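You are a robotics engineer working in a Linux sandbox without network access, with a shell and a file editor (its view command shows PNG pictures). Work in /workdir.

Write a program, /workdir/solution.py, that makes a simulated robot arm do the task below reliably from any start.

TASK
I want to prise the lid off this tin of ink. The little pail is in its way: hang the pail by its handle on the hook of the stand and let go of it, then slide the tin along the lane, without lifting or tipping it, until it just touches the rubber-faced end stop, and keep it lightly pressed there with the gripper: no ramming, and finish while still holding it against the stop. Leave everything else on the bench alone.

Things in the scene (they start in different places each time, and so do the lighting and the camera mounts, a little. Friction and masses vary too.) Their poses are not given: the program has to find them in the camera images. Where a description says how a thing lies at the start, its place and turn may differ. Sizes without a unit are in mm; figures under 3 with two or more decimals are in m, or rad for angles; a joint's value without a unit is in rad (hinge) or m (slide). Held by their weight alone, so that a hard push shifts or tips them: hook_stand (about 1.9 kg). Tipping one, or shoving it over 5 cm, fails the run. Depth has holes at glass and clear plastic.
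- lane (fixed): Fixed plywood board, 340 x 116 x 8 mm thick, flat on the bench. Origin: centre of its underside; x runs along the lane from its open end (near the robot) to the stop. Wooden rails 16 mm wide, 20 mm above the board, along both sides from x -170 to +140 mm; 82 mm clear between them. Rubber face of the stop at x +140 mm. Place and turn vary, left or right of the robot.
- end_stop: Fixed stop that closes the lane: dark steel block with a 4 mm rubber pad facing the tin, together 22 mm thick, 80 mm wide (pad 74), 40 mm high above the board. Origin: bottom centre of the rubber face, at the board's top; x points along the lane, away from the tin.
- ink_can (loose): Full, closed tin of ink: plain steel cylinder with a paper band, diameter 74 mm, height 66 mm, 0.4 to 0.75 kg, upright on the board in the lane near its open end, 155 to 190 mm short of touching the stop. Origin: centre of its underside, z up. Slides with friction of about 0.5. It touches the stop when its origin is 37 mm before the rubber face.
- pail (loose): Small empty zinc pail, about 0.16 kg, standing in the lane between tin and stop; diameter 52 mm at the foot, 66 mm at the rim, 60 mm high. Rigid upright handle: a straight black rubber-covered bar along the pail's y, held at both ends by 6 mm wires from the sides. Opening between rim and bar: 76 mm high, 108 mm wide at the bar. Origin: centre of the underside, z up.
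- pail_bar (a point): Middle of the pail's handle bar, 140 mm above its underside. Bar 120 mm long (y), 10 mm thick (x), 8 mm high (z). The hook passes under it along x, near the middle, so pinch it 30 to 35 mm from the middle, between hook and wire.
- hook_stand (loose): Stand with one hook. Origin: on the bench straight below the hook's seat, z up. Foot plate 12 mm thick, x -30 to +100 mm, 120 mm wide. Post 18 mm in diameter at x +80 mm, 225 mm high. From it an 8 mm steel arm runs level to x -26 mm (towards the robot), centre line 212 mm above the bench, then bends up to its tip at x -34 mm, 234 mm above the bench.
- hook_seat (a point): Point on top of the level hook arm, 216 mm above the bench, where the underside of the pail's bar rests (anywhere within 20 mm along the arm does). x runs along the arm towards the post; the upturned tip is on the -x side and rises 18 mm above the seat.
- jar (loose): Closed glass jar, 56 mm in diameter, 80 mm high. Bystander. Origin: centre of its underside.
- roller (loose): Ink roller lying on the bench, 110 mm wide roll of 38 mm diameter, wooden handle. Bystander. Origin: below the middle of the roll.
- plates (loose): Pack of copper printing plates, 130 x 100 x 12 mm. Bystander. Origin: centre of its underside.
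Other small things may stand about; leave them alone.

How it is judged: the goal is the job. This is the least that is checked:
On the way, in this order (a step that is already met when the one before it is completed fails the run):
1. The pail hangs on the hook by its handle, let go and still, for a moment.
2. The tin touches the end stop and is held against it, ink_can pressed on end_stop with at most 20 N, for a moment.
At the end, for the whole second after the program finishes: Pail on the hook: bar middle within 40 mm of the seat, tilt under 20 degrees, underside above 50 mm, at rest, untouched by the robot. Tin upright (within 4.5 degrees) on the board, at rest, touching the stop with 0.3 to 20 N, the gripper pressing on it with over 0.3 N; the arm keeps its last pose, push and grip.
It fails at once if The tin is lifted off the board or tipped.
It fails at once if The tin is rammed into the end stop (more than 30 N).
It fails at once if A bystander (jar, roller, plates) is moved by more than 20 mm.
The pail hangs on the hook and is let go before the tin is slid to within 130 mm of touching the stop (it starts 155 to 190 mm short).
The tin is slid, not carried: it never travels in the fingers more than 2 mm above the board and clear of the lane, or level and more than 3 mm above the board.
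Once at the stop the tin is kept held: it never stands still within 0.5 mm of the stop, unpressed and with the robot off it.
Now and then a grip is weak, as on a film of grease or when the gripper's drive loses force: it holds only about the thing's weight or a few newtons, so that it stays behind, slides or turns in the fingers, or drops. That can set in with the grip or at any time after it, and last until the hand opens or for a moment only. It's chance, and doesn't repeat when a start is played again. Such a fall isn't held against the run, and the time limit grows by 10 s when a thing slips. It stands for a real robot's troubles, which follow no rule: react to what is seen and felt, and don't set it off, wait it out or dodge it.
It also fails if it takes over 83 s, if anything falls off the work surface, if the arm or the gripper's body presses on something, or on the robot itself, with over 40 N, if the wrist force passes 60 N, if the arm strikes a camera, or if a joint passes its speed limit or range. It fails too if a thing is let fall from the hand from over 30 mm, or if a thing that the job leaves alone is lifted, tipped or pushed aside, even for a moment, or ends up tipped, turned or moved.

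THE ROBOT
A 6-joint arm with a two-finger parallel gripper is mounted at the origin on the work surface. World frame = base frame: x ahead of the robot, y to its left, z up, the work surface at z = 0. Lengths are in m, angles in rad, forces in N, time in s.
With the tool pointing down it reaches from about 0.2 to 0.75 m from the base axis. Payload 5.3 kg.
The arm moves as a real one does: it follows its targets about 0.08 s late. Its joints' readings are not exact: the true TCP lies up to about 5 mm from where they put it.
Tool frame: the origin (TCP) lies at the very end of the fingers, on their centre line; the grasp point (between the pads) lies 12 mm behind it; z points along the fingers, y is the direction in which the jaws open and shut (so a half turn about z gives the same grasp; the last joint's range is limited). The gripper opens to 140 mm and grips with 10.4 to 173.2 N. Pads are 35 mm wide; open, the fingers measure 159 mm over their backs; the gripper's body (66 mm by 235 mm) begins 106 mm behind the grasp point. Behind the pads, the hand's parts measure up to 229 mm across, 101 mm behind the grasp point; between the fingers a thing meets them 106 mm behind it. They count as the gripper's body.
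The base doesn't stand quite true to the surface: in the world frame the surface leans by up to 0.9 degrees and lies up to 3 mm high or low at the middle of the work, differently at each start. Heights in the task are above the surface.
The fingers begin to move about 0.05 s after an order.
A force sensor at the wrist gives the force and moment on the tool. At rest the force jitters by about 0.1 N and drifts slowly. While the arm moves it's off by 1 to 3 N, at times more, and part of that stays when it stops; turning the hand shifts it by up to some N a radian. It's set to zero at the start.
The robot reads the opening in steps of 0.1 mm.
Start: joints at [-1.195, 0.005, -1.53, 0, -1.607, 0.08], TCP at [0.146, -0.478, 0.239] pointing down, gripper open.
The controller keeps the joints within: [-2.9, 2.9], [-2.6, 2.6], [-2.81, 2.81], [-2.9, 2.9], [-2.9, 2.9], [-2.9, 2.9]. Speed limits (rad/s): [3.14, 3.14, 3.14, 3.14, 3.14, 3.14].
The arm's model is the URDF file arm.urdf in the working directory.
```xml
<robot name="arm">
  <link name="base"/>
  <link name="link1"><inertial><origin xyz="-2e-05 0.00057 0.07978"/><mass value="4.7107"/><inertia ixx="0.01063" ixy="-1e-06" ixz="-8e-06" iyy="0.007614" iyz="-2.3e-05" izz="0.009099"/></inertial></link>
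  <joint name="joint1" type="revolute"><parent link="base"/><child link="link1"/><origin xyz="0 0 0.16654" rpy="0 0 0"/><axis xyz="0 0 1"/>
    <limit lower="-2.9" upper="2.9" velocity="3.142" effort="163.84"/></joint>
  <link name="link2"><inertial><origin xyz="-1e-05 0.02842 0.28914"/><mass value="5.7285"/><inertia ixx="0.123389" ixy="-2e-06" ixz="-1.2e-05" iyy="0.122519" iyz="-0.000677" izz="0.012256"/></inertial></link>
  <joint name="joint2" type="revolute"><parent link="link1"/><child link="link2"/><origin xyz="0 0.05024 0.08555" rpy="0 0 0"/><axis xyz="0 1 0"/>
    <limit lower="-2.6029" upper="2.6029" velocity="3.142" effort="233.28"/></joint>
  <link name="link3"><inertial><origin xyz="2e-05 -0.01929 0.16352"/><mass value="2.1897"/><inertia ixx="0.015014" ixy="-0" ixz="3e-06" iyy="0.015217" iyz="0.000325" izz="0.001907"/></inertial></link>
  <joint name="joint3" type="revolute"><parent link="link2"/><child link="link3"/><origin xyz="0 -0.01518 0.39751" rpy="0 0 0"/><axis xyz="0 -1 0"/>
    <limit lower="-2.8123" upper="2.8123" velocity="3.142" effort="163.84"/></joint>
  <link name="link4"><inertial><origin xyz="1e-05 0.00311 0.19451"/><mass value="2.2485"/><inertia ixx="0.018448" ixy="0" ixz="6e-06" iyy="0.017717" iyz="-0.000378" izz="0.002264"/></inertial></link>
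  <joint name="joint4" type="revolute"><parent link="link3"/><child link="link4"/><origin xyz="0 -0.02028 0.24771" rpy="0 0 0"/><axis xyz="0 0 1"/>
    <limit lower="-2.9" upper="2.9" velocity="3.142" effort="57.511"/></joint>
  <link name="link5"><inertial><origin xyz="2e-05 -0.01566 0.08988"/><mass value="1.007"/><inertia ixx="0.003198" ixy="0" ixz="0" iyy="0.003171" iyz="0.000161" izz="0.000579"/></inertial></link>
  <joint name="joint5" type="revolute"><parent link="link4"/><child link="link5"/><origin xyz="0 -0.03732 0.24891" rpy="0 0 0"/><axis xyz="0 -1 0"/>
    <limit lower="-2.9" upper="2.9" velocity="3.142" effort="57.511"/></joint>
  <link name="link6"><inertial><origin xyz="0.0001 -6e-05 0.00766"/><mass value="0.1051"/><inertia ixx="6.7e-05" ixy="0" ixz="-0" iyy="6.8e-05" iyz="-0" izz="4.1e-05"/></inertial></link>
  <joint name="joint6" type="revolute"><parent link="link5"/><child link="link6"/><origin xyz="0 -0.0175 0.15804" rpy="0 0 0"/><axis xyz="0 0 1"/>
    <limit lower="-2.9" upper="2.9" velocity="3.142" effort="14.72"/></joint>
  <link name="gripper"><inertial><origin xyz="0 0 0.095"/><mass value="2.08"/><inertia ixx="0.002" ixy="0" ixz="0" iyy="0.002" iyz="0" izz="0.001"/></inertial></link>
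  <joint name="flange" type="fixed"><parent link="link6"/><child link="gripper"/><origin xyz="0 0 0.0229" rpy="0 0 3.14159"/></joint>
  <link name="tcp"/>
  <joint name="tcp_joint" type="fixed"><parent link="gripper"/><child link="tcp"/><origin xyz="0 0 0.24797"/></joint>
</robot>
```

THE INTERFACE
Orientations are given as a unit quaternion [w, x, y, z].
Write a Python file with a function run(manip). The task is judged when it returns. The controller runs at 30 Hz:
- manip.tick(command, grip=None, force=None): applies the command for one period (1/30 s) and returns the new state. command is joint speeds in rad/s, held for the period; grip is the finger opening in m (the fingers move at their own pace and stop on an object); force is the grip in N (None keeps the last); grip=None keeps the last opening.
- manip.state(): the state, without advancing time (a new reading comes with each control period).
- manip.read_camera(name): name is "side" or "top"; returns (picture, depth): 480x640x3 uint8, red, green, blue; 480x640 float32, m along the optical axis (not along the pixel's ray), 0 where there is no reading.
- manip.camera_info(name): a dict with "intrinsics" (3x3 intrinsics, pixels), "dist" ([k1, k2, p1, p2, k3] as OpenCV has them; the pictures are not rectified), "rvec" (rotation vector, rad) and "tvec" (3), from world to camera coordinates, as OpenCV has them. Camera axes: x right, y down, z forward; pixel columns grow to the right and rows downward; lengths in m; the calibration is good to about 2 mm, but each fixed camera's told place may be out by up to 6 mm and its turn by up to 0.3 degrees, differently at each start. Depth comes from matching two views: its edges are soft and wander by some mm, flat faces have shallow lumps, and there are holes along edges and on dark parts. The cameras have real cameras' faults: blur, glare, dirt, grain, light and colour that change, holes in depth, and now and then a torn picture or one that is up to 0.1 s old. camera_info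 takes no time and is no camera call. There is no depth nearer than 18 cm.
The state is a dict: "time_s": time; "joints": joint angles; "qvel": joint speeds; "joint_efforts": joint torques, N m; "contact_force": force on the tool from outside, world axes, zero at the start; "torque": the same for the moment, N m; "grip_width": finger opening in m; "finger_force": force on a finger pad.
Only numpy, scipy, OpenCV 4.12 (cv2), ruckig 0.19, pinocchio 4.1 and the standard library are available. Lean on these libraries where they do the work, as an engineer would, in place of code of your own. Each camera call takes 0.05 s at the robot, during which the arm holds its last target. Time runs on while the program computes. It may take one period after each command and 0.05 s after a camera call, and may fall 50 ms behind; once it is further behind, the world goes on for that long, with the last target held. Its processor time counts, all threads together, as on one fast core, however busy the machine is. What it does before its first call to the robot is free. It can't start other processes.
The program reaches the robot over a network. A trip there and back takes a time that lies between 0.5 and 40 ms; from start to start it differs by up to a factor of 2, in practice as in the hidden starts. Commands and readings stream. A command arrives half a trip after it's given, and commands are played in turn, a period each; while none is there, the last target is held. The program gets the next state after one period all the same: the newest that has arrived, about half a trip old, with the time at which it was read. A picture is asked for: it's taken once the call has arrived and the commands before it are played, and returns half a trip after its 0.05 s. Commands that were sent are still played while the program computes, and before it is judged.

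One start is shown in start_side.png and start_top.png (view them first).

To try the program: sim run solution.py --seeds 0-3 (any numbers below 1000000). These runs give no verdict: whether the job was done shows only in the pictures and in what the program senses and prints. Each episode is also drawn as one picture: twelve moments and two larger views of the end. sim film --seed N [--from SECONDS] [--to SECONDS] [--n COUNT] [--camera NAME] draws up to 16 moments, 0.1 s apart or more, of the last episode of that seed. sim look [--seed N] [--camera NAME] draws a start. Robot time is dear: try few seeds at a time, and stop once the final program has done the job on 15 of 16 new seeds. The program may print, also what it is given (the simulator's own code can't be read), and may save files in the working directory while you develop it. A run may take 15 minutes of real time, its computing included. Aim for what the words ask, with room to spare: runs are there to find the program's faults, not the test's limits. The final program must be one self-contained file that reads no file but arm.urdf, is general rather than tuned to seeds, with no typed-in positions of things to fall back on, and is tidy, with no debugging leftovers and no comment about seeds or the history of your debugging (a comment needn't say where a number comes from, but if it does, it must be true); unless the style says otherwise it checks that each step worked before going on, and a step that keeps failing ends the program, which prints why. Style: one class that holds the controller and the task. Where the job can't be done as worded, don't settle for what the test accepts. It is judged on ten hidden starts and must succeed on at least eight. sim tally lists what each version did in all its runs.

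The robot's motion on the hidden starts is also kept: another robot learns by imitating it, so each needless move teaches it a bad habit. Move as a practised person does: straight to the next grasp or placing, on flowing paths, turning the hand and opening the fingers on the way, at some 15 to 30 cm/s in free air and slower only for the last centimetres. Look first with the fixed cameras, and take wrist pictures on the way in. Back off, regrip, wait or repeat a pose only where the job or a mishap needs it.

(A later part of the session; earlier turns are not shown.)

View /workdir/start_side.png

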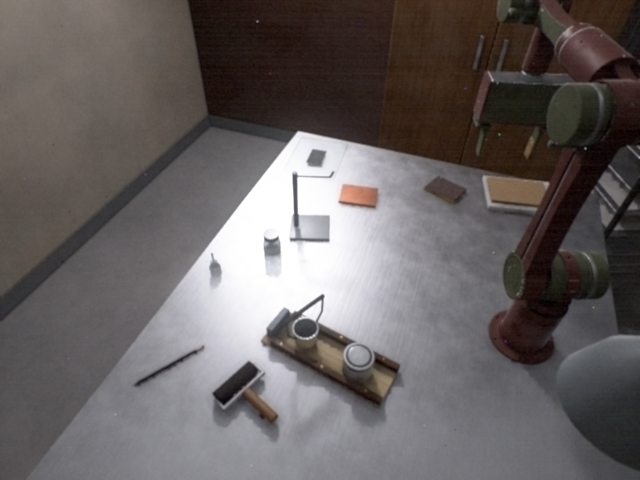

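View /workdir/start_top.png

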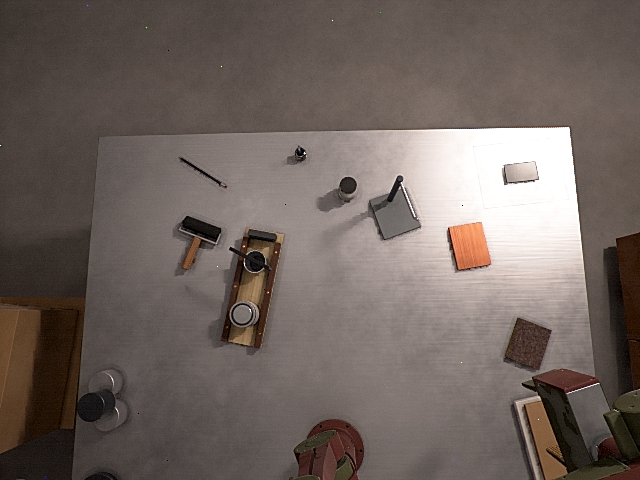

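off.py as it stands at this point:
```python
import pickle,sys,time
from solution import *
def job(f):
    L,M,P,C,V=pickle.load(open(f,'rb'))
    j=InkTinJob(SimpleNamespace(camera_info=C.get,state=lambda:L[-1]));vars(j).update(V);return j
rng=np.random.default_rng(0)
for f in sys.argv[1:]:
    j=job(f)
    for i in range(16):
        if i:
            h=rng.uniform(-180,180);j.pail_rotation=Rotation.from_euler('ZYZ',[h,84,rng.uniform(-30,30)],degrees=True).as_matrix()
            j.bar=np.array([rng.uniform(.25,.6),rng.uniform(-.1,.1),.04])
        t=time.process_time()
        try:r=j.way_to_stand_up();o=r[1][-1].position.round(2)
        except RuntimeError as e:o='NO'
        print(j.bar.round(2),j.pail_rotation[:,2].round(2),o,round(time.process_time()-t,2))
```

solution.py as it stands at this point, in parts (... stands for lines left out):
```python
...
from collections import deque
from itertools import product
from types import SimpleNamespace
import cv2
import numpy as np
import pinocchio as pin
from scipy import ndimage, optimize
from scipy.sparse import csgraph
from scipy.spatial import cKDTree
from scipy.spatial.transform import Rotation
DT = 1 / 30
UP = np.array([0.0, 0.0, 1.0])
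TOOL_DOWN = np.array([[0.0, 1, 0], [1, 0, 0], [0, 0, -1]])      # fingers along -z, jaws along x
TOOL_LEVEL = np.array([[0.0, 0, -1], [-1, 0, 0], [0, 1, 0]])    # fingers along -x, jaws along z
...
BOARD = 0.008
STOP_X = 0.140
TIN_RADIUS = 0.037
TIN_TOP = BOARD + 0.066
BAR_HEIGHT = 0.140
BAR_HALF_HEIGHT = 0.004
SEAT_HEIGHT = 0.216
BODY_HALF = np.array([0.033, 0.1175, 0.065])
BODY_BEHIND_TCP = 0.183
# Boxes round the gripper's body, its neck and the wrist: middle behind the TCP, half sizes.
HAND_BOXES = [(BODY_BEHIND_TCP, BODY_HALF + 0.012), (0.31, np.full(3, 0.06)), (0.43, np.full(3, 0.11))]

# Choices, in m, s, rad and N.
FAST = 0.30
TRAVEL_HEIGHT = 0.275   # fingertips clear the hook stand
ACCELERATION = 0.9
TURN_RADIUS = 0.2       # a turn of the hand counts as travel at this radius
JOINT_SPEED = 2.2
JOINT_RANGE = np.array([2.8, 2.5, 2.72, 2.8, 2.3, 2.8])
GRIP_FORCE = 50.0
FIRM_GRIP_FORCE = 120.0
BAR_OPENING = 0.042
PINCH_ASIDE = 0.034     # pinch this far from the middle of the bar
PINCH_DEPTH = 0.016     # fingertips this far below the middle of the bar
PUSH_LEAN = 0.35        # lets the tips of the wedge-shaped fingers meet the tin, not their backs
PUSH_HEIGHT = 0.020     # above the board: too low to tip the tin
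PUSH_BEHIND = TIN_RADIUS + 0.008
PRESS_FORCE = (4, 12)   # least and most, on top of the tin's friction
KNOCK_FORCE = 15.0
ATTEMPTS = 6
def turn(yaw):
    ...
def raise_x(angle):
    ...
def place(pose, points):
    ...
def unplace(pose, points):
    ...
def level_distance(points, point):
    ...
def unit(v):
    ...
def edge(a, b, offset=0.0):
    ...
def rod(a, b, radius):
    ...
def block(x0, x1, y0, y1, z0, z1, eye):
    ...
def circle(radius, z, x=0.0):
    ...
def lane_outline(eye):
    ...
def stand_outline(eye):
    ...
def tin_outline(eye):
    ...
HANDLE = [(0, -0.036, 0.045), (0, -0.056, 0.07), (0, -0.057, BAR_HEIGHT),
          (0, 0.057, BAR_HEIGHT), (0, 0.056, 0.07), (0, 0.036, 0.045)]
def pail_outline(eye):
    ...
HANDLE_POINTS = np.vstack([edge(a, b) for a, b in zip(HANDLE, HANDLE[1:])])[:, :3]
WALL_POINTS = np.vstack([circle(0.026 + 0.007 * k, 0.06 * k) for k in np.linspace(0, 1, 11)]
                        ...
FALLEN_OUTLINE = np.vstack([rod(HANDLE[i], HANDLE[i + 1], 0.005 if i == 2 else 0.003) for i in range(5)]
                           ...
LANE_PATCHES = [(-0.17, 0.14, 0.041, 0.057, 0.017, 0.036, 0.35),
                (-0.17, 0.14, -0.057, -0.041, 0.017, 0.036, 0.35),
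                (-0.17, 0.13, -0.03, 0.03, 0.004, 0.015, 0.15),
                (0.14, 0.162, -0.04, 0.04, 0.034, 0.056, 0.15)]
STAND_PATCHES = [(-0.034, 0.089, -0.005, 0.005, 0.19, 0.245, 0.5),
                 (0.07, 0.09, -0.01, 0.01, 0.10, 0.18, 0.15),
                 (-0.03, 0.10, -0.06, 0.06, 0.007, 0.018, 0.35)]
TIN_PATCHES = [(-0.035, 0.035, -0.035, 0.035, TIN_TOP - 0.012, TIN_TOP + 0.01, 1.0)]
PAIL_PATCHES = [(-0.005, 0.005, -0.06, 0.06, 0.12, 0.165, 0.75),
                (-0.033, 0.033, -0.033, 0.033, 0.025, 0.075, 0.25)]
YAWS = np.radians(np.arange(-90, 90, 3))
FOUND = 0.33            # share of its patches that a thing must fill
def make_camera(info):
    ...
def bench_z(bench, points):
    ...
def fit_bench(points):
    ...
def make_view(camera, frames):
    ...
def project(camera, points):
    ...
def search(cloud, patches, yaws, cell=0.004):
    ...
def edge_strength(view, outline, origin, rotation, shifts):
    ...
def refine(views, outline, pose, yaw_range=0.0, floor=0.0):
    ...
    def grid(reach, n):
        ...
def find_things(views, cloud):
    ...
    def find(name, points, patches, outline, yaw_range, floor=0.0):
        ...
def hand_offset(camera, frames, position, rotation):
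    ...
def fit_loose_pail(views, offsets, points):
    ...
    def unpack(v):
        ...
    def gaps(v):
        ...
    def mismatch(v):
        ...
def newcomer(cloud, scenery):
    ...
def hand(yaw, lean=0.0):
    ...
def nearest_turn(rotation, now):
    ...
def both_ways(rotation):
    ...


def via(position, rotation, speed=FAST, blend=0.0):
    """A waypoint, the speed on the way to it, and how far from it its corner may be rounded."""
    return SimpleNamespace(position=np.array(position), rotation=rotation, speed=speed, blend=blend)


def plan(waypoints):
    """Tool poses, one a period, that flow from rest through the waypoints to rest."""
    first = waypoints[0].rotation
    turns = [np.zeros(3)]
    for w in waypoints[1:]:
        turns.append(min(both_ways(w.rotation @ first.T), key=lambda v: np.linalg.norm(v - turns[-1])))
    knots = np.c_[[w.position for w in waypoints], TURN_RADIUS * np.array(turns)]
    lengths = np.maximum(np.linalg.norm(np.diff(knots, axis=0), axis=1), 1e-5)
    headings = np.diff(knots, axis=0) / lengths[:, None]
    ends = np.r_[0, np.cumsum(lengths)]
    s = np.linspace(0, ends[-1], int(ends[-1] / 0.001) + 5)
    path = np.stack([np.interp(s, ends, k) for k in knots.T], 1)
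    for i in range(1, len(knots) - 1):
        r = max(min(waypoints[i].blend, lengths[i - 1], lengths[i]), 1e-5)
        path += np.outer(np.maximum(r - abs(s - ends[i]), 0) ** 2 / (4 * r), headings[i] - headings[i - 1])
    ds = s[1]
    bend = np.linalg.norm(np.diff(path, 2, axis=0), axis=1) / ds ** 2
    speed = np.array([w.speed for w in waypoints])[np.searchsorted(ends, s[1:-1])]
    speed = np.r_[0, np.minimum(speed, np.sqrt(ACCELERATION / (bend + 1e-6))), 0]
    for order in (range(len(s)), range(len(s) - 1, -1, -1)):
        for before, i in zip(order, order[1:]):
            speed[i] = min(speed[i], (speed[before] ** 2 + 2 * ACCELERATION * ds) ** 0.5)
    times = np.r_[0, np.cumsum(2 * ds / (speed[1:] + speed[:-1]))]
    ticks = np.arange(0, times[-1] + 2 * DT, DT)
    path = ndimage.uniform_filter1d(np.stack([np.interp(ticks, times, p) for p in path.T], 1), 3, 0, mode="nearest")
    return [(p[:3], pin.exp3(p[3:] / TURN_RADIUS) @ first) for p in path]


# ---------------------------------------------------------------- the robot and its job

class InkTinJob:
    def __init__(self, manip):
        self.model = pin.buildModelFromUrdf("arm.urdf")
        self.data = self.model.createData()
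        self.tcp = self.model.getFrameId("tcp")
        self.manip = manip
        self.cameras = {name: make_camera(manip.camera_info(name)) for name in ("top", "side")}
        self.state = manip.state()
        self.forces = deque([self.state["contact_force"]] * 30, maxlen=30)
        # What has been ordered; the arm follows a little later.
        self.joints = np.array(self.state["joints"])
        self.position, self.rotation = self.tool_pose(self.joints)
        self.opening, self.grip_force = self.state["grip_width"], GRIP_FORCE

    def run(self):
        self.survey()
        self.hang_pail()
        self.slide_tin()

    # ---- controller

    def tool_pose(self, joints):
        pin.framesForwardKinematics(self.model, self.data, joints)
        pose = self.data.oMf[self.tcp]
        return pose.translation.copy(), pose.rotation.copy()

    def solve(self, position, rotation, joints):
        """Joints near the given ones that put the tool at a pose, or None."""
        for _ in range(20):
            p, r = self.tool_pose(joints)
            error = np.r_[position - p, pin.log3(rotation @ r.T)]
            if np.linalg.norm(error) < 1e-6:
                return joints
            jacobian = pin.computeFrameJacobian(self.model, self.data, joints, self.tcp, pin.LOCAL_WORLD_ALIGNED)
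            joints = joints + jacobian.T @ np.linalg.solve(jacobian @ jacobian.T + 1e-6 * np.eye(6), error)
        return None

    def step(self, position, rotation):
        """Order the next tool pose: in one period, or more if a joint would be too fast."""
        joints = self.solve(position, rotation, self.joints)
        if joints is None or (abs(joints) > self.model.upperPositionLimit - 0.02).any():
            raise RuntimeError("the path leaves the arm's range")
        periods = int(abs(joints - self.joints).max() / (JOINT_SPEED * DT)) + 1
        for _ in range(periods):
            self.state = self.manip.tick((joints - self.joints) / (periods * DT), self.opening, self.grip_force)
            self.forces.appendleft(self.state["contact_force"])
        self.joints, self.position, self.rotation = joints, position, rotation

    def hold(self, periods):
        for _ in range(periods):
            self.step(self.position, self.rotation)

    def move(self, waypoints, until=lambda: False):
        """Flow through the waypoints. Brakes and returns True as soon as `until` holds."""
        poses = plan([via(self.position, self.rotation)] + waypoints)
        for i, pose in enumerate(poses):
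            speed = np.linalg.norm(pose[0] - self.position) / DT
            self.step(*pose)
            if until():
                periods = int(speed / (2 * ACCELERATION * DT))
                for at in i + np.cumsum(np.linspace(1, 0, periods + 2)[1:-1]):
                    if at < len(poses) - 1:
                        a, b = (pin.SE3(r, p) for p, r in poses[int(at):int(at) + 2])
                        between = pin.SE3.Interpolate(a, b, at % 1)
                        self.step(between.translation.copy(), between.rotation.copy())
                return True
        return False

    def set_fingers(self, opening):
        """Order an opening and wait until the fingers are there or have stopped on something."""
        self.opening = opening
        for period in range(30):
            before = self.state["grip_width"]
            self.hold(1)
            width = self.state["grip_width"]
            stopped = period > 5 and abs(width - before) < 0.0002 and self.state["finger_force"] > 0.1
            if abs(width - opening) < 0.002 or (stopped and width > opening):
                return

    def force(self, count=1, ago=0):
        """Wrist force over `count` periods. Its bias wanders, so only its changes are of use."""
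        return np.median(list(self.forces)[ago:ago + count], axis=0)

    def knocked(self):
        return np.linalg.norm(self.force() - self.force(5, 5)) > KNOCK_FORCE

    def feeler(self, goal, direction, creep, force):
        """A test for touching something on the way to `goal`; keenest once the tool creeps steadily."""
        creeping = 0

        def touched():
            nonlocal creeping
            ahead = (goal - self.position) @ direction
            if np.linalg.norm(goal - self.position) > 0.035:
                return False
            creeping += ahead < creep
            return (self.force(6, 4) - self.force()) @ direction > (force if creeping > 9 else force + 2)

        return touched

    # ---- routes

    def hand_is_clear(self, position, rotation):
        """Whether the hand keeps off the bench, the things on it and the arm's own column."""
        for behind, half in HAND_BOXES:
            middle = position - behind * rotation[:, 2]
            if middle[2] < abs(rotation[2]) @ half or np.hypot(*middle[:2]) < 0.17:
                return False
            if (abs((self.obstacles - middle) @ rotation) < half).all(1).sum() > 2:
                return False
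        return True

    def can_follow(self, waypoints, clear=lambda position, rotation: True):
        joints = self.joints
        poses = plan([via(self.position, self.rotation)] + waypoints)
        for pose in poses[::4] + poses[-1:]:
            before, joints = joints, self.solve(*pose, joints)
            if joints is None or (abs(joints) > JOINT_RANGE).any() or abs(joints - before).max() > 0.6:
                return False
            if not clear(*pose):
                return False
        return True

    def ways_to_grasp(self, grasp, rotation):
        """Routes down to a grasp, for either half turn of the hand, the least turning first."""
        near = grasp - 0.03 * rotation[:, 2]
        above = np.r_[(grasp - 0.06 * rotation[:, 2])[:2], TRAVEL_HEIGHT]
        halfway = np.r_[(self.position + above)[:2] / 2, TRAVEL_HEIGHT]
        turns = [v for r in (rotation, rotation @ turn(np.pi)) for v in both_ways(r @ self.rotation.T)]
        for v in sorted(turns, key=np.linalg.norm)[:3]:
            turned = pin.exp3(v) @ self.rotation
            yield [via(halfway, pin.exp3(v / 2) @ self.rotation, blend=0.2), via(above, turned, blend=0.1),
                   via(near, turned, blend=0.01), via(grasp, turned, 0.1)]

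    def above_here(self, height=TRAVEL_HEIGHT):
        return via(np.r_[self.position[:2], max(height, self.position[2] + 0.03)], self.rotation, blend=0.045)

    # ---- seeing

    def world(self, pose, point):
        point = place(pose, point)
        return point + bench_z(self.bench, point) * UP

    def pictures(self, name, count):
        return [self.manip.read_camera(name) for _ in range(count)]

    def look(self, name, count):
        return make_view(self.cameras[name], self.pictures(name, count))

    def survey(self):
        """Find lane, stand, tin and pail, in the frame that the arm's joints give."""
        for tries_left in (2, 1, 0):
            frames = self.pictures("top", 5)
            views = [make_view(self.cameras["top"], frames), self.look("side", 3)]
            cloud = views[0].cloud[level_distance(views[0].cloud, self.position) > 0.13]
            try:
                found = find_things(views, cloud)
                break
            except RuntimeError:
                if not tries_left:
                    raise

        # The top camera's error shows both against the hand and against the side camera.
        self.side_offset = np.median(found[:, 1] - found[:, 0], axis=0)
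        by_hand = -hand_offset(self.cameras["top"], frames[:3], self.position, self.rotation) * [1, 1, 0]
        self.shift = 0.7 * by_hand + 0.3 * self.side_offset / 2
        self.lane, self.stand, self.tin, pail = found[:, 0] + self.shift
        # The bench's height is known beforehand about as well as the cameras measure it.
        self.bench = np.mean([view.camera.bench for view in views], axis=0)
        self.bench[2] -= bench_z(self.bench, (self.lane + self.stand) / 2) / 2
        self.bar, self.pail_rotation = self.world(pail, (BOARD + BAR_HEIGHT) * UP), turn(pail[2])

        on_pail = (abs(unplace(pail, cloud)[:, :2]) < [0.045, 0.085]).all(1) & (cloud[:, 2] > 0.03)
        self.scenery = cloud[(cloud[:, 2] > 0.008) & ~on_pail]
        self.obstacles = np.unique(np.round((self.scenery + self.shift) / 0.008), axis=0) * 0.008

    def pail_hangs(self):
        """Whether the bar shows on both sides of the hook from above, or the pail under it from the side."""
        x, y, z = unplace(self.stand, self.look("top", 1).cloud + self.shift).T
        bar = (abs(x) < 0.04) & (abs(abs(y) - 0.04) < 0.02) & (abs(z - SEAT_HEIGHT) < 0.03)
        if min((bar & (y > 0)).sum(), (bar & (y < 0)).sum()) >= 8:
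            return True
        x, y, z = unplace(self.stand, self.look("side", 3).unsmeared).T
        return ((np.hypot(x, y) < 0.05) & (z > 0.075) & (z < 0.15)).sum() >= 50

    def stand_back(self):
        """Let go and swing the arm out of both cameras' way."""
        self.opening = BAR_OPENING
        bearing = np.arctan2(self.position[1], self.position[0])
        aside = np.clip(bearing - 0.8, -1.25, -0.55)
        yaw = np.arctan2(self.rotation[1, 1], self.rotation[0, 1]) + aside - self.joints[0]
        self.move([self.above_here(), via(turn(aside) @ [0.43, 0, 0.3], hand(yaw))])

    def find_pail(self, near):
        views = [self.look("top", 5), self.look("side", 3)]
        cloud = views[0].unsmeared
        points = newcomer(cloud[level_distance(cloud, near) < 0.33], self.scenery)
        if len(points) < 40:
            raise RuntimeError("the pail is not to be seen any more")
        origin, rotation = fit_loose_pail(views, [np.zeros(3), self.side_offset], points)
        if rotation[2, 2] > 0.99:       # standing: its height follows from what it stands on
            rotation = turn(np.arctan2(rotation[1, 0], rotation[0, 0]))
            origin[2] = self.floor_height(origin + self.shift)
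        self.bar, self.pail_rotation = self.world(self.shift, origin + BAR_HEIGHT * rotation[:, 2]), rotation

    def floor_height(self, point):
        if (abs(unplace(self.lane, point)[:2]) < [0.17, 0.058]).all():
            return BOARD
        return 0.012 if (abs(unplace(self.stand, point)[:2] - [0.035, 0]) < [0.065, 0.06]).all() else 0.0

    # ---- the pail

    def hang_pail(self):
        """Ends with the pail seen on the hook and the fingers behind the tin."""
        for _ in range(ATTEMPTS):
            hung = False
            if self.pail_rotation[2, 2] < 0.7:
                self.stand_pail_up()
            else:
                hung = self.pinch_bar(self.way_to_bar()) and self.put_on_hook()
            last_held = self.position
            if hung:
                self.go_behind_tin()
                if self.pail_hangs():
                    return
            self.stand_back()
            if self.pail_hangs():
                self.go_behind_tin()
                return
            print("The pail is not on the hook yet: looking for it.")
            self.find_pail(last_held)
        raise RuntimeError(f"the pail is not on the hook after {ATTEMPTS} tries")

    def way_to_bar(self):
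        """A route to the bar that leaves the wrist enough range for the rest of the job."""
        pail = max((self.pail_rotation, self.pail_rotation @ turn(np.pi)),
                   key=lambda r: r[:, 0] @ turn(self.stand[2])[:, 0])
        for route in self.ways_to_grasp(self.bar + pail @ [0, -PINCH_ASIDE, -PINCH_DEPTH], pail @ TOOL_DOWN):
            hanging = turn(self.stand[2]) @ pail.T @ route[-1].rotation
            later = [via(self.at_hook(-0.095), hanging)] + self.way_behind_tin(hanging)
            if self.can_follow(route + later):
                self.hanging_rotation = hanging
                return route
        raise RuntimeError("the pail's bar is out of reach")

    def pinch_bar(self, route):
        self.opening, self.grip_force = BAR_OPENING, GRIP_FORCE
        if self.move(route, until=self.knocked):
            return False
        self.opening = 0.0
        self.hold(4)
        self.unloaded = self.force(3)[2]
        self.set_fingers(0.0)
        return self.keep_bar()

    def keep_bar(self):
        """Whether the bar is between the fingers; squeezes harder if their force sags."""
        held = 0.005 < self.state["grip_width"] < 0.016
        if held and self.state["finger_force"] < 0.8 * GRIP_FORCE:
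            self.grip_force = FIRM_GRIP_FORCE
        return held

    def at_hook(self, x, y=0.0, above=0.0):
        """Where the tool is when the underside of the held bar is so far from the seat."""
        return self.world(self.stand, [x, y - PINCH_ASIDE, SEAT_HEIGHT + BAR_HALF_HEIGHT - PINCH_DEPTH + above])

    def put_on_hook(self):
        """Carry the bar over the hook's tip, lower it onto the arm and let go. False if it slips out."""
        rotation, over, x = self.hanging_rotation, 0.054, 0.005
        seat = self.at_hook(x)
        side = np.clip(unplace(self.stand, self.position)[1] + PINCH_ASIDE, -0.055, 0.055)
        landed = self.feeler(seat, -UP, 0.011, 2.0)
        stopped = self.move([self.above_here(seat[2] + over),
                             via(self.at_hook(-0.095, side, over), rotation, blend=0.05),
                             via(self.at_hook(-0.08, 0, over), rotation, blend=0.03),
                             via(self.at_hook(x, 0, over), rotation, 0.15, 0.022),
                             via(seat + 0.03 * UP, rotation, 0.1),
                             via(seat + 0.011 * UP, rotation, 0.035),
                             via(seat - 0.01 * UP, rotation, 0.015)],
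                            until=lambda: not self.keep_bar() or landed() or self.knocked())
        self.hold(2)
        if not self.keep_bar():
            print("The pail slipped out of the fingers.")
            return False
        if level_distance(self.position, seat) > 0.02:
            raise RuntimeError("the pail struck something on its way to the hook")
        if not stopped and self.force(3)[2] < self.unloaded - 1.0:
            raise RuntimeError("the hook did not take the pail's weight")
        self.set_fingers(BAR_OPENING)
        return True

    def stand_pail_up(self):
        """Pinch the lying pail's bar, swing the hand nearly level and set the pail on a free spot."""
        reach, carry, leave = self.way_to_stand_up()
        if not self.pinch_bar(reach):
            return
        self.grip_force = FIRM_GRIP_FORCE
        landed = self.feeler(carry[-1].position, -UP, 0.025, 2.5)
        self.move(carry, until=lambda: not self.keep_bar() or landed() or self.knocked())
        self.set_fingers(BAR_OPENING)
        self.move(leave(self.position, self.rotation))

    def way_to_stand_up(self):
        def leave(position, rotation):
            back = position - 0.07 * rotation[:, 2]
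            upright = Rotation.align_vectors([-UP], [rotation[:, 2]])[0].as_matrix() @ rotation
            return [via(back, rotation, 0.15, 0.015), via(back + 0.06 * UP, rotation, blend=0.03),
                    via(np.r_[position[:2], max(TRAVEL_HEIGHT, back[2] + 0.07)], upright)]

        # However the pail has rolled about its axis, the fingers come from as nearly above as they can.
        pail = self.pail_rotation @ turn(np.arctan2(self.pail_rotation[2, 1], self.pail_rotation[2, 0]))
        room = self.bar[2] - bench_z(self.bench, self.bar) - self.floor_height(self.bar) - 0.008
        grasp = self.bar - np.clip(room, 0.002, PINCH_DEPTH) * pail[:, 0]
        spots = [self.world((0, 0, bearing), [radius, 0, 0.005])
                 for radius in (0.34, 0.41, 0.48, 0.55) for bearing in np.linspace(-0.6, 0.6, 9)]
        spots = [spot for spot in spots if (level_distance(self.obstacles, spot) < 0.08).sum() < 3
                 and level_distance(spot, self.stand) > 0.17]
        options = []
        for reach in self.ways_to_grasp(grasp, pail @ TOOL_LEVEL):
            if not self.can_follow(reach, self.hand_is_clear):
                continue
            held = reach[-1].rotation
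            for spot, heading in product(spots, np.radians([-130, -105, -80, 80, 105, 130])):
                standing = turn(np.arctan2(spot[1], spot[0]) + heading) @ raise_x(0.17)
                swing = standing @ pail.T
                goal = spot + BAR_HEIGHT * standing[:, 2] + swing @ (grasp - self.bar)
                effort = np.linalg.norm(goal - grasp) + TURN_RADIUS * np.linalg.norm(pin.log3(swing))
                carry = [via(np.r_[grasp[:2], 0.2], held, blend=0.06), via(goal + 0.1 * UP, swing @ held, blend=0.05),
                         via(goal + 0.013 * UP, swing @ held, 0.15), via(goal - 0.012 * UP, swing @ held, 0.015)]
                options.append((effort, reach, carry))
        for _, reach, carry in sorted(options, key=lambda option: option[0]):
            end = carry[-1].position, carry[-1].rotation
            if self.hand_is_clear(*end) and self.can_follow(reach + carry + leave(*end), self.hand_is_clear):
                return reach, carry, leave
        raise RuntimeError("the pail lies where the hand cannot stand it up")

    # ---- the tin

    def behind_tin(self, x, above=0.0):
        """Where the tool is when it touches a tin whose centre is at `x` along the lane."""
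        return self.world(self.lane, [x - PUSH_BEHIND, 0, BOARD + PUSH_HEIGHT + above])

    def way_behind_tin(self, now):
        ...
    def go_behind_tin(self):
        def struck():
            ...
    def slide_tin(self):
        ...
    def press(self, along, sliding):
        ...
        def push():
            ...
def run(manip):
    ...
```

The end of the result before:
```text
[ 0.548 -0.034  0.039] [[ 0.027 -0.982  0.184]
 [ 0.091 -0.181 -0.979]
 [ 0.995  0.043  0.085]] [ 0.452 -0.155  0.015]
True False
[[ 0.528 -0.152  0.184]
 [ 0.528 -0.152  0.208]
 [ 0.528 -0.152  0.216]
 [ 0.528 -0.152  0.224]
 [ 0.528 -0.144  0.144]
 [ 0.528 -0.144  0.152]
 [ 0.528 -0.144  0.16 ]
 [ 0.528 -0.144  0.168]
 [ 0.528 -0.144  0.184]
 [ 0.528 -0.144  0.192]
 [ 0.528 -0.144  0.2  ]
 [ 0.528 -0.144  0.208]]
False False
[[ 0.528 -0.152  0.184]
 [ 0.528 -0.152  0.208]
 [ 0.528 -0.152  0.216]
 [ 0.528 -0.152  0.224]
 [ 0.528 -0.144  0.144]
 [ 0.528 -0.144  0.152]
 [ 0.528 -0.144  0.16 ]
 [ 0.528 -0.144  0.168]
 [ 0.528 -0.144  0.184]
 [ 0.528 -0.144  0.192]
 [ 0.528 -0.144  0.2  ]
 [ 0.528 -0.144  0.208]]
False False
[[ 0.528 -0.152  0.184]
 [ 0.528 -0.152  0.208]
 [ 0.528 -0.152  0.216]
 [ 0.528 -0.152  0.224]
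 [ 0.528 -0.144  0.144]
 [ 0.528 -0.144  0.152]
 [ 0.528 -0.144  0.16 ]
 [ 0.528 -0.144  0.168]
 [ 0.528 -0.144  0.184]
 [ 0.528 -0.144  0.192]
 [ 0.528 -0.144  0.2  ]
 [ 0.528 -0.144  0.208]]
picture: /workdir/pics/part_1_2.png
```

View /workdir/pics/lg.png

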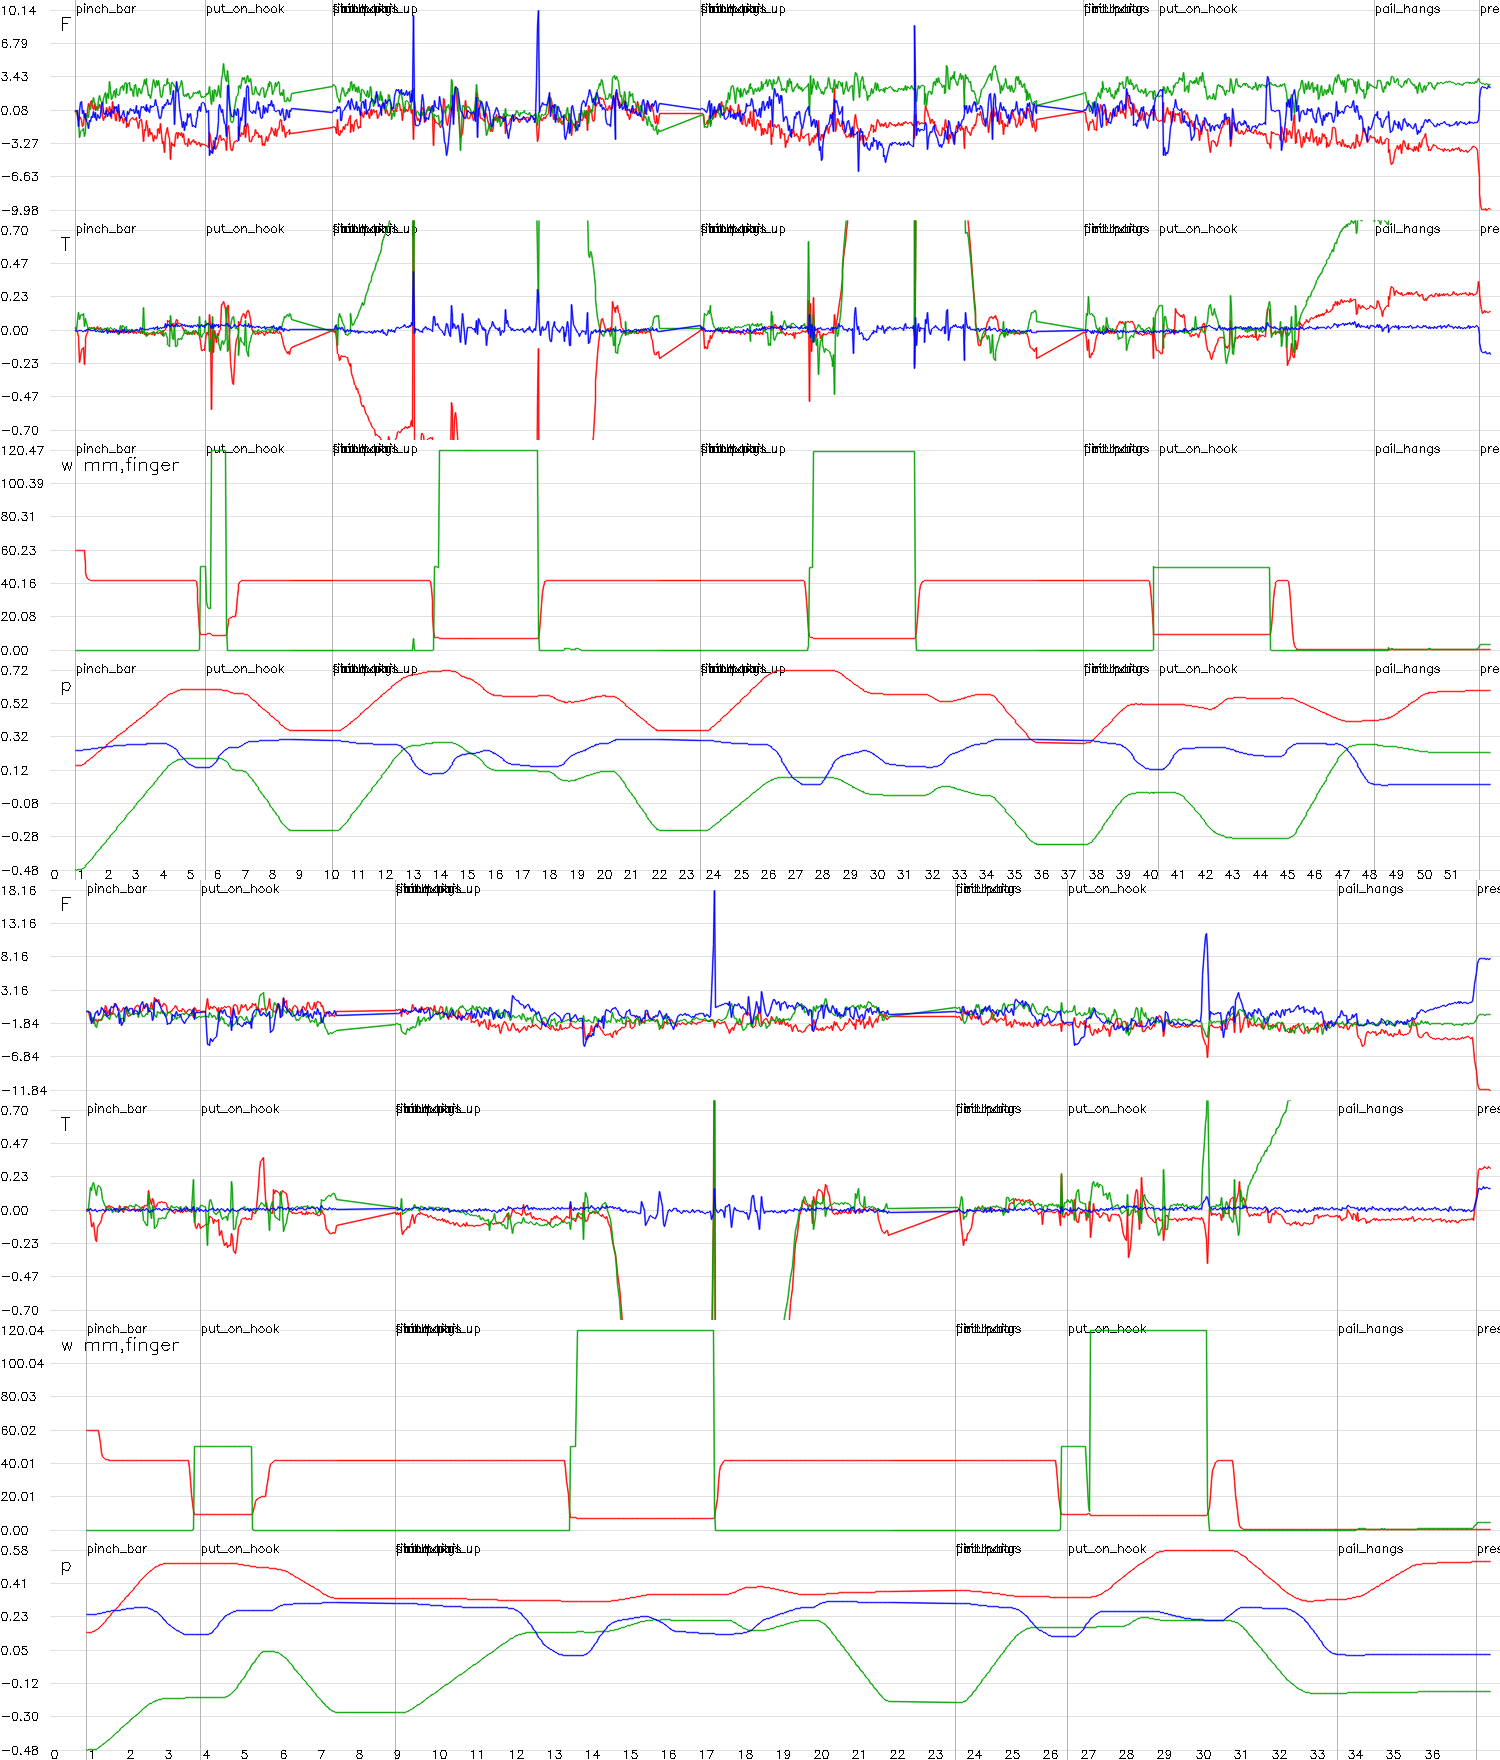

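```bash
cd /workdir; python3 - <<'E'
s=open('solution.py').read()
def rep(a,b):
    global s
    assert s.count(a)==1,a
    s=s.replace(a,b)
rep('''        near = grasp - 0.03 * rotation[:, 2]
        above = np.r_[(grasp - 0.06 * rotation[:, 2])[:2], TRAVEL_HEIGHT]
''','''        fingers = rotation[:, 2]
        near = grasp - (0.03 + 0.06 * np.hypot(*fingers[:2])) * fingers
        above = np.r_[(near - 0.03 * fingers)[:2], TRAVEL_HEIGHT]
''')
a=s.index('    def stand_pail_up');b=s.index('    # ---- the tin')
s=s[:a]+'''    def stand_pail_up(self):
        """Pinch the lying pail's bar, swing the hand nearly level and set the pail on a free spot."""
        for _, reach, carry in sorted(self.ways_to_stand_up(), key=lambda way: way[0]):
            end = carry[-1].position, carry[-1].rotation
            if self.hand_is_clear(*end) and self.can_follow(reach + carry + way_out(*end), self.hand_is_clear):
                break
        else:
            raise RuntimeError("the pail lies where the hand cannot stand it up")
        if not self.pinch_bar(reach):
            return
        self.grip_force = FIRM_GRIP_FORCE
        landed = self.feeler(end[0], -UP, 0.025, 2.5)
        self.move(carry, until=lambda: not self.keep_bar() or landed() or self.knocked())
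        self.set_fingers(0.065)
        self.move(way_out(self.position, self.rotation))

    def ways_to_stand_up(self):
        """Candidates of (effort, route to the bar, route to a free spot)."""
        spots = [self.world((0, 0, bearing), [radius, 0, 0.005])
                 for radius, bearing in product((0.34, 0.41, 0.48, 0.55), np.linspace(-0.6, 0.6, 9))]
        spots = [spot for spot in spots if (level_distance(self.obstacles, spot) < 0.08).sum() < 3
                 and level_distance(spot, self.stand) > 0.17]
        room = self.bar[2] - bench_z(self.bench, self.bar) - self.floor_height(self.bar) - 0.008
        roll = np.arctan2(self.pail_rotation[2, 1], self.pail_rotation[2, 0])
        # However the pail has rolled, the fingers come from above, or aslant to get round things.
        for slant in (0.0, -0.5, 0.5):
            pail = self.pail_rotation @ turn(roll + slant)
            grasp = self.bar - np.clip(room - 0.02 * abs(slant), 0.002, PINCH_DEPTH) * pail[:, 0]
            reaches = [route for route in self.ways_to_grasp(grasp, pail @ TOOL_LEVEL)
                       if self.can_follow(route, self.hand_is_clear)]
            for reach, spot, heading in product(reaches, spots, np.radians([-130, -105, -80, 80, 105, 130])):
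                standing = turn(np.arctan2(spot[1], spot[0]) + heading) @ raise_x(0.17)
                swing = standing @ pail.T
                goal = spot + BAR_HEIGHT * standing[:, 2] + swing @ (grasp - self.bar)
                held, level = reach[-1].rotation, swing @ reach[-1].rotation
                effort = np.linalg.norm(goal - grasp) + TURN_RADIUS * np.linalg.norm(pin.log3(swing)) + abs(slant)
                yield effort, reach, [via(np.r_[grasp[:2], 0.2], held, blend=0.06),
                                      via(goal + 0.1 * UP, level, blend=0.05),
                                      via(goal + 0.013 * UP, level, 0.15), via(goal - 0.012 * UP, level, 0.015)]

'''+s[b:]
rep('''def plan(waypoints)''','''def way_out(position, rotation):
    """Draw level fingers out of the pail's handle, rise, and point them down again."""
    back = position - 0.09 * rotation[:, 2]
    down = Rotation.align_vectors([-UP], [rotation[:, 2]])[0].as_matrix() @ rotation
    return [via(back, rotation, 0.15, 0.015), via(back + 0.06 * UP, rotation, blend=0.03),
            via(np.r_[position[:2], max(TRAVEL_HEIGHT, back[2] + 0.07)], down)]


def plan(waypoints)''')
open('solution.py','w').write(s)
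E
(cat solution.py dbg.py; echo "DROPS={'0.02321':22,'0.02264':27}") > try.py; sim run try.py --seeds 2,6,20-25 | grep -v drawn
```

```text
seed 2: stopped at 13.47 s: the force at the wrist passed 60 N (13.47 s, 1.32 s of it while the program computed)
  peaks (forces smoothed over 0.04 s; joint_speed as a share of its limit): {'wrist_N': 66.68, 'joint_speed': 0.2}
  printed:
    5.7 pinch_bar True 
    The pail slipped out of the fingers.
    6.8 put_on_hook False dz 54.1 ffmin 50
    9.1 pail_hangs False 
    The pail is not on the hook yet: looking for it.
    10.2 find_pail None (array([468.  , 294.13,  81.33]), array([-0.79,  0.52,  0.31]))
    0.02321
seed 6: ran (39.43 s, 2.21 s of it while the program computed)
  peaks (forces smoothed over 0.04 s; joint_speed as a share of its limit): {'wrist_N': 7.06, 'joint_speed': 0.6}
  printed:
    5.4 pinch_bar True 
    The pail slipped out of the fingers.
    6.7 put_on_hook False dz 54.2 ffmin 50
    8.8 pail_hangs False 
    The pail is not on the hook yet: looking for it.
    9.9 find_pail None (array([549.52, -33.6 ,  38.4 ]), array([-1.  , -0.02,  0.09]))
    13.1 pinch_bar True 
    19.3 stand_pail_up None 
    21.5 pail_hangs False 
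    The pail is not on the hook yet: looking for it.
    22.9 find_pail None (array([466.58,  83.13, 142.87]), array([0., 0., 1.]))
    25.7 pinch_bar True 
    30.1 put_on_hook True dz -2.1 ffmin 50
    33.3 pail_hangs True 
    38.1 press True dx 4.4 F 5.7 finger 3.3
    0.02264
seed 20: ran (16.2 s, 0.39 s of it while the program computed)
  peaks (forces smoothed over 0.04 s; joint_speed as a share of its limit): {'wrist_N': 10.97, 'joint_speed': 0.27}
  printed:
    3.8 pinch_bar True 
    7.8 put_on_hook True dz 1.9 ffmin 9
    10.6 pail_hangs True 
    14.9 press True dx 1.5 F 8.4 finger 4.7
    0.02626
seed 21: ran (19.22 s, 0.38 s of it while the program computed)
  peaks (forces smoothed over 0.04 s; joint_speed as a share of its limit): {'wrist_N': 9.31, 'joint_speed': 0.35}
  printed:
    5.2 pinch_bar True 
    10.2 put_on_hook True dz -0.8 ffmin 50
    13.6 pail_hangs True 
    17.9 press True dx 1.9 F 5.6 finger 3.3
    0.00785
seed 22: ran (16.64 s, 0.4 s of it while the program computed)
  peaks (forces smoothed over 0.04 s; joint_speed as a share of its limit): {'wrist_N': 8.22, 'joint_speed': 0.31}
  printed:
    3.6 pinch_bar True 
    8.0 put_on_hook True dz -1.4 ffmin 50
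    11.0 pail_hangs True 
    15.3 press True dx 2.2 F 6.1 finger 3.7
    0.01493
seed 23: ran (17.05 s, 0.47 s of it while the program computed)
  peaks (forces smoothed over 0.04 s; joint_speed as a share of its limit): {'wrist_N': 10.08, 'joint_speed': 0.34}
  printed:
    4.8 pinch_bar True 
    9.2 put_on_hook True dz -1.7 ffmin 50
    12.0 pail_hangs True 
    15.8 press True dx -1.8 F 6.6 finger 4.3
    0.01855
seed 24: ran (16.13 s, 0.39 s of it while the program computed)
  peaks (forces smoothed over 0.04 s; joint_speed as a share of its limit): {'wrist_N': 10.83, 'joint_speed': 0.34}
  printed:
    3.9 pinch_bar True 
    8.2 put_on_hook True dz -0.8 ffmin 50
    10.7 pail_hangs True 
    14.8 press True dx 1.1 F 8.2 finger 4.8
    0.00675
seed 25: ran (18.08 s, 0.4 s of it while the program computed)
  peaks (forces smoothed over 0.04 s; joint_speed as a share of its limit): {'wrist_N': 8.45, 'joint_speed': 0.39}
  printed:
    4.6 pinch_bar True 
    9.4 put_on_hook True dz -1.3 ffmin 50
    12.1 pail_hangs True 
    16.8 press True dx 3.5 F 6.8 finger 4.0
    0.00761
8 run
```

```bash
cd /workdir; python3 - <<'E'
from off import *
np.set_printoptions(precision=3,suppress=True)
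L=pickle.load(open('data/f0.02321.pkl','rb'))[0]
j=job('data/f0.02321.pkl');print(j.bar,j.pail_rotation,j.tin,j.rotation)
for l in L[-14:]:print(l['cmd'],l['p'],(l['p']-j.bar)@j.rotation,l['contact_force'],l['torque'],l['finger_force'],l['grip_width'])
E
sim film --seed 2 --from 10 --to 13.4 --n 4 --camera side
```

```text
[0.468 0.294 0.081] [[-0.537 -0.364 -0.761]
 [-0.286 -0.77   0.57 ]
 [-0.794  0.524  0.31 ]] [0.476 0.252 0.   ] [[ 0.599  0.761 -0.248]
 [ 0.8   -0.57   0.186]
 [-0.    -0.31  -0.951]]
[0.476 0.288 0.116] [0.477 0.286 0.133] [-0.001 -0.004 -0.053] [-1.811  2.104 -1.782] [-0.477 -0.645  0.006] 0.0 0.041999999999999996
[0.475 0.289 0.112] [0.477 0.286 0.127] [-0.001 -0.003 -0.047] [-1.765  2.476 -1.654] [-0.485 -0.651  0.014] 0.0 0.041999999999999996
[0.475 0.289 0.109] [0.477 0.286 0.121] [-0.001 -0.001 -0.042] [-1.466  2.335 -1.579] [-0.494 -0.66   0.012] 0.0 0.041999999999999996
[0.474 0.289 0.105] [0.476 0.286 0.117] [-0.001 -0.    -0.037] [-1.234  2.413 -0.856] [-0.498 -0.648  0.004] 0.0 0.041999999999999996
[0.473 0.29  0.102] [0.476 0.287 0.113] [-0.001  0.001 -0.033] [-1.487  2.422 -0.399] [-0.482 -0.623  0.01 ] 0.0 0.041999999999999996
[0.473 0.291 0.099] [0.475 0.287 0.109] [-0.001  0.001 -0.029] [-1.012  1.892  0.227] [-0.503 -0.645  0.008] 0.0 0.041999999999999996
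[0.472 0.291 0.096] [0.475 0.288 0.106] [-0.001  0.001 -0.026] [-1.244  1.922 -0.017] [-0.476 -0.628 -0.009] 0.0 0.041999999999999996
[0.471 0.292 0.093] [0.474 0.289 0.102] [-0.     0.001 -0.022] [-1.32   2.438  0.405] [-0.451 -0.607  0.002] 0.0 0.041999999999999996
[0.47  0.293 0.09 ] [0.473 0.29  0.099] [-0.     0.001 -0.019] [-1.459  3.309  0.398] [-0.446 -0.595  0.01 ] 0.0 0.041999999999999996
[0.469 0.293 0.086] [0.472 0.291 0.096] [ 0.     0.001 -0.016] [-1.856  2.931  0.576] [-0.437 -0.596 -0.005] 0.0 0.041999999999999996
[0.468 0.294 0.083] [0.471 0.292 0.093] [ 0.     0.001 -0.012] [-1.527  2.49   0.087] [-0.436 -0.59   0.003] 0.0 0.041999999999999996
[0.468 0.294 0.08 ] [0.471 0.292 0.089] [ 0.     0.    -0.009] [-1.45   2.38   0.293] [-0.458 -0.604  0.003] 0.0 0.041999999999999996
[0.467 0.295 0.077] [0.47  0.293 0.086] [ 0.     0.    -0.005] [-1.497  2.18   0.271] [-0.447 -0.595 -0.005] 0.0 0.041999999999999996
[0.466 0.296 0.074] [0.47  0.294 0.085] [ 0.001  0.    -0.004] [-2.288 -8.469 68.665] [-1.121  2.409  0.475] 32.75417375352845 0.04185
picture: /workdir/pics/part_2_2.png
```

View /workdir/pics/part_2_2.png

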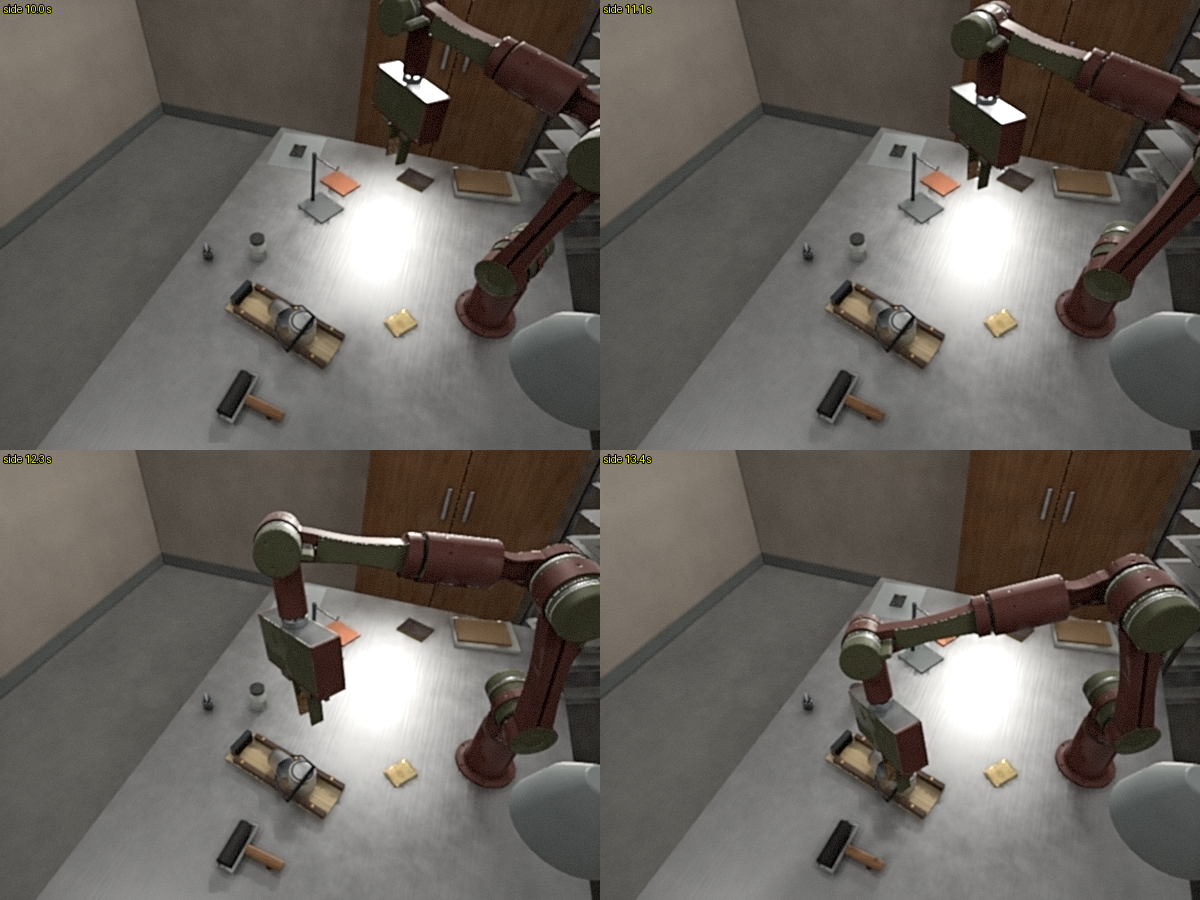

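```bash
cd /workdir; python3 - <<'E'
s=open('solution.py').read()
def rep(a,b):
    global s
    assert s.count(a)==1,a
    s=s.replace(a,b)
rep('''# Boxes round the gripper's body, its neck and the wrist: middle behind the TCP, half sizes.
HAND_BOXES = [(BODY_BEHIND_TCP, BODY_HALF + 0.012), (0.31''','''# Boxes round fingers, body, neck and wrist: middle behind the TCP, half sizes.
HAND_BOXES = [(0.05, np.array([0.024, 0.037, 0.056])), (BODY_BEHIND_TCP, BODY_HALF + 0.012),
              (0.31''')
rep("for _, reach, carry in sorted(self.ways_to_stand_up(), key=lambda way: way[0]):","for reach, carry in self.ways_to_stand_up():")
rep("Candidates of (effort, route to the bar, route to a free spot).","Pairs of a route to the bar and a route on to a free spot, the easiest first.")
a=s.index('        room = self.bar[2]');b=s.index('    # ---- the tin')
s=s[:a]+'''        roll = np.arctan2(self.pail_rotation[2, 1], self.pail_rotation[2, 0])
        # However the pail has rolled, the fingers come from above, or aslant to get round things.
        for depth, aside, slant in product((PINCH_DEPTH, 0.008), (0, -0.03, 0.03), (0, -0.5, 0.5)):
            pail = self.pail_rotation @ turn(roll + slant)
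            grasp = self.bar + aside * self.pail_rotation[:, 1] - depth * pail[:, 0]
            placings = []
            for spot, heading in product(spots, np.radians([-130, -105, -80, 80, 105, 130])):
                standing = turn(np.arctan2(spot[1], spot[0]) + heading) @ raise_x(0.17)
                swing = standing @ pail.T
                goal = spot + BAR_HEIGHT * standing[:, 2] + swing @ (grasp - self.bar)
                effort = np.linalg.norm(goal - grasp) + TURN_RADIUS * np.linalg.norm(pin.log3(swing))
                placings.append((effort, goal, swing))
            for reach in self.ways_to_grasp(grasp, pail @ TOOL_LEVEL, 0.05):
                held = reach[-1].rotation
                if not (self.hand_is_clear(grasp, held) and self.can_follow(reach, self.hand_is_clear)):
                    continue
                for _, goal, swing in sorted(placings, key=lambda placing: placing[0]):
                    level = swing @ held
                    yield reach, [via(np.r_[grasp[:2], 0.2], held, blend=0.06), via(goal + 0.1 * UP, level, blend=0.05),
                                  via(goal + 0.013 * UP, level, 0.15), via(goal - 0.012 * UP, level, 0.015)]

'''+s[b:]
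rep("def ways_to_grasp(self, grasp, rotation):","def ways_to_grasp(self, grasp, rotation, last_speed=0.1):")
rep("via(grasp, turned, 0.1)]","via(grasp, turned, last_speed)]")
open('solution.py','w').write(s)
E
OMP_NUM_THREADS=1 python3 - <<'E'
from off import *
j=job('data/f0.02321.pkl');L,M=pickle.load(open('data/f0.02321.pkl','rb'))[:2]
j.joints=L[dict(M)['find_pail']-1]['q'];j.position,j.rotation=j.tool_pose(j.joints)
j.pinch_bar=lambda r:print((r[-1].position-j.bar)@j.pail_rotation,r[-1].rotation[:,2])
t=time.process_time();j.stand_pail_up();print(time.process_time()-t)
E
(cat solution.py dbg.py; echo "DROPS={'0.02321':22,'0.02626':30,'0.01493':18}") > try.py; sim run try.py --seeds 2,20,22
```

```text
seed 2: ran (11.57 s, 1.19 s of it while the program computed)
  peaks (forces smoothed over 0.04 s; joint_speed as a share of its limit): {'wrist_N': 4.01, 'joint_speed': 0.2}
  printed:
    5.7 pinch_bar True 
    The pail slipped out of the fingers.
    6.7 put_on_hook False dz 54.1 ffmin 50
    9.1 pail_hangs False 
    The pail is not on the hook yet: looking for it.
    10.2 find_pail None (array([466.42, 290.13,  82.73]), array([-0.79,  0.53,  0.31]))
    STOPPED the pail lies where the hand cannot stand it up
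    0.02321
seed 20: ran (9.77 s, 1.14 s of it while the program computed)
  peaks (forces smoothed over 0.04 s; joint_speed as a share of its limit): {'wrist_N': 3.9, 'joint_speed': 0.21}
  printed:
    3.8 pinch_bar True 
    The pail slipped out of the fingers.
    5.2 put_on_hook False dz 54.3 ffmin 13
    7.3 pail_hangs False 
    The pail is not on the hook yet: looking for it.
    8.4 find_pail None (array([ 610.66, -110.89,   41.01]), array([-0.9 , -0.44,  0.04]))
    STOPPED the pail lies where the hand cannot stand it up
    0.02626
seed 22: ran (23.53 s, 1.42 s of it while the program computed)
  peaks (forces smoothed over 0.04 s; joint_speed as a share of its limit): {'wrist_N': 9.59, 'joint_speed': 0.32}
  printed:
    3.6 pinch_bar True 
    The pail slipped out of the fingers.
    4.5 put_on_hook False dz 51.8 ffmin 50
    6.7 pail_hangs False 
    The pail is not on the hook yet: looking for it.
    8.1 find_pail None (array([ 487.8 , -263.3 ,  150.82]), array([0., 0., 1.]))
    10.7 pinch_bar True 
    14.9 put_on_hook True dz 2.9 ffmin 13
    17.9 pail_hangs True 
    22.2 press True dx 2.0 F 5.5 finger 3.5
    0.01493
seed 2 drawn, picture: /workdir/pics/film_44_2.png
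seed 20 drawn, picture: /workdir/pics/film_44_20.png
seed 22 drawn, picture: /workdir/pics/film_44_22.png
3 run
Traceback (most recent call last):
  File "<stdin>", line 5, in <module>
  File "/workdir/solution.py", line 729, in stand_pail_up
    raise RuntimeError("the pail lies where the hand cannot stand it up")
RuntimeError: the pail lies where the hand cannot stand it up
```

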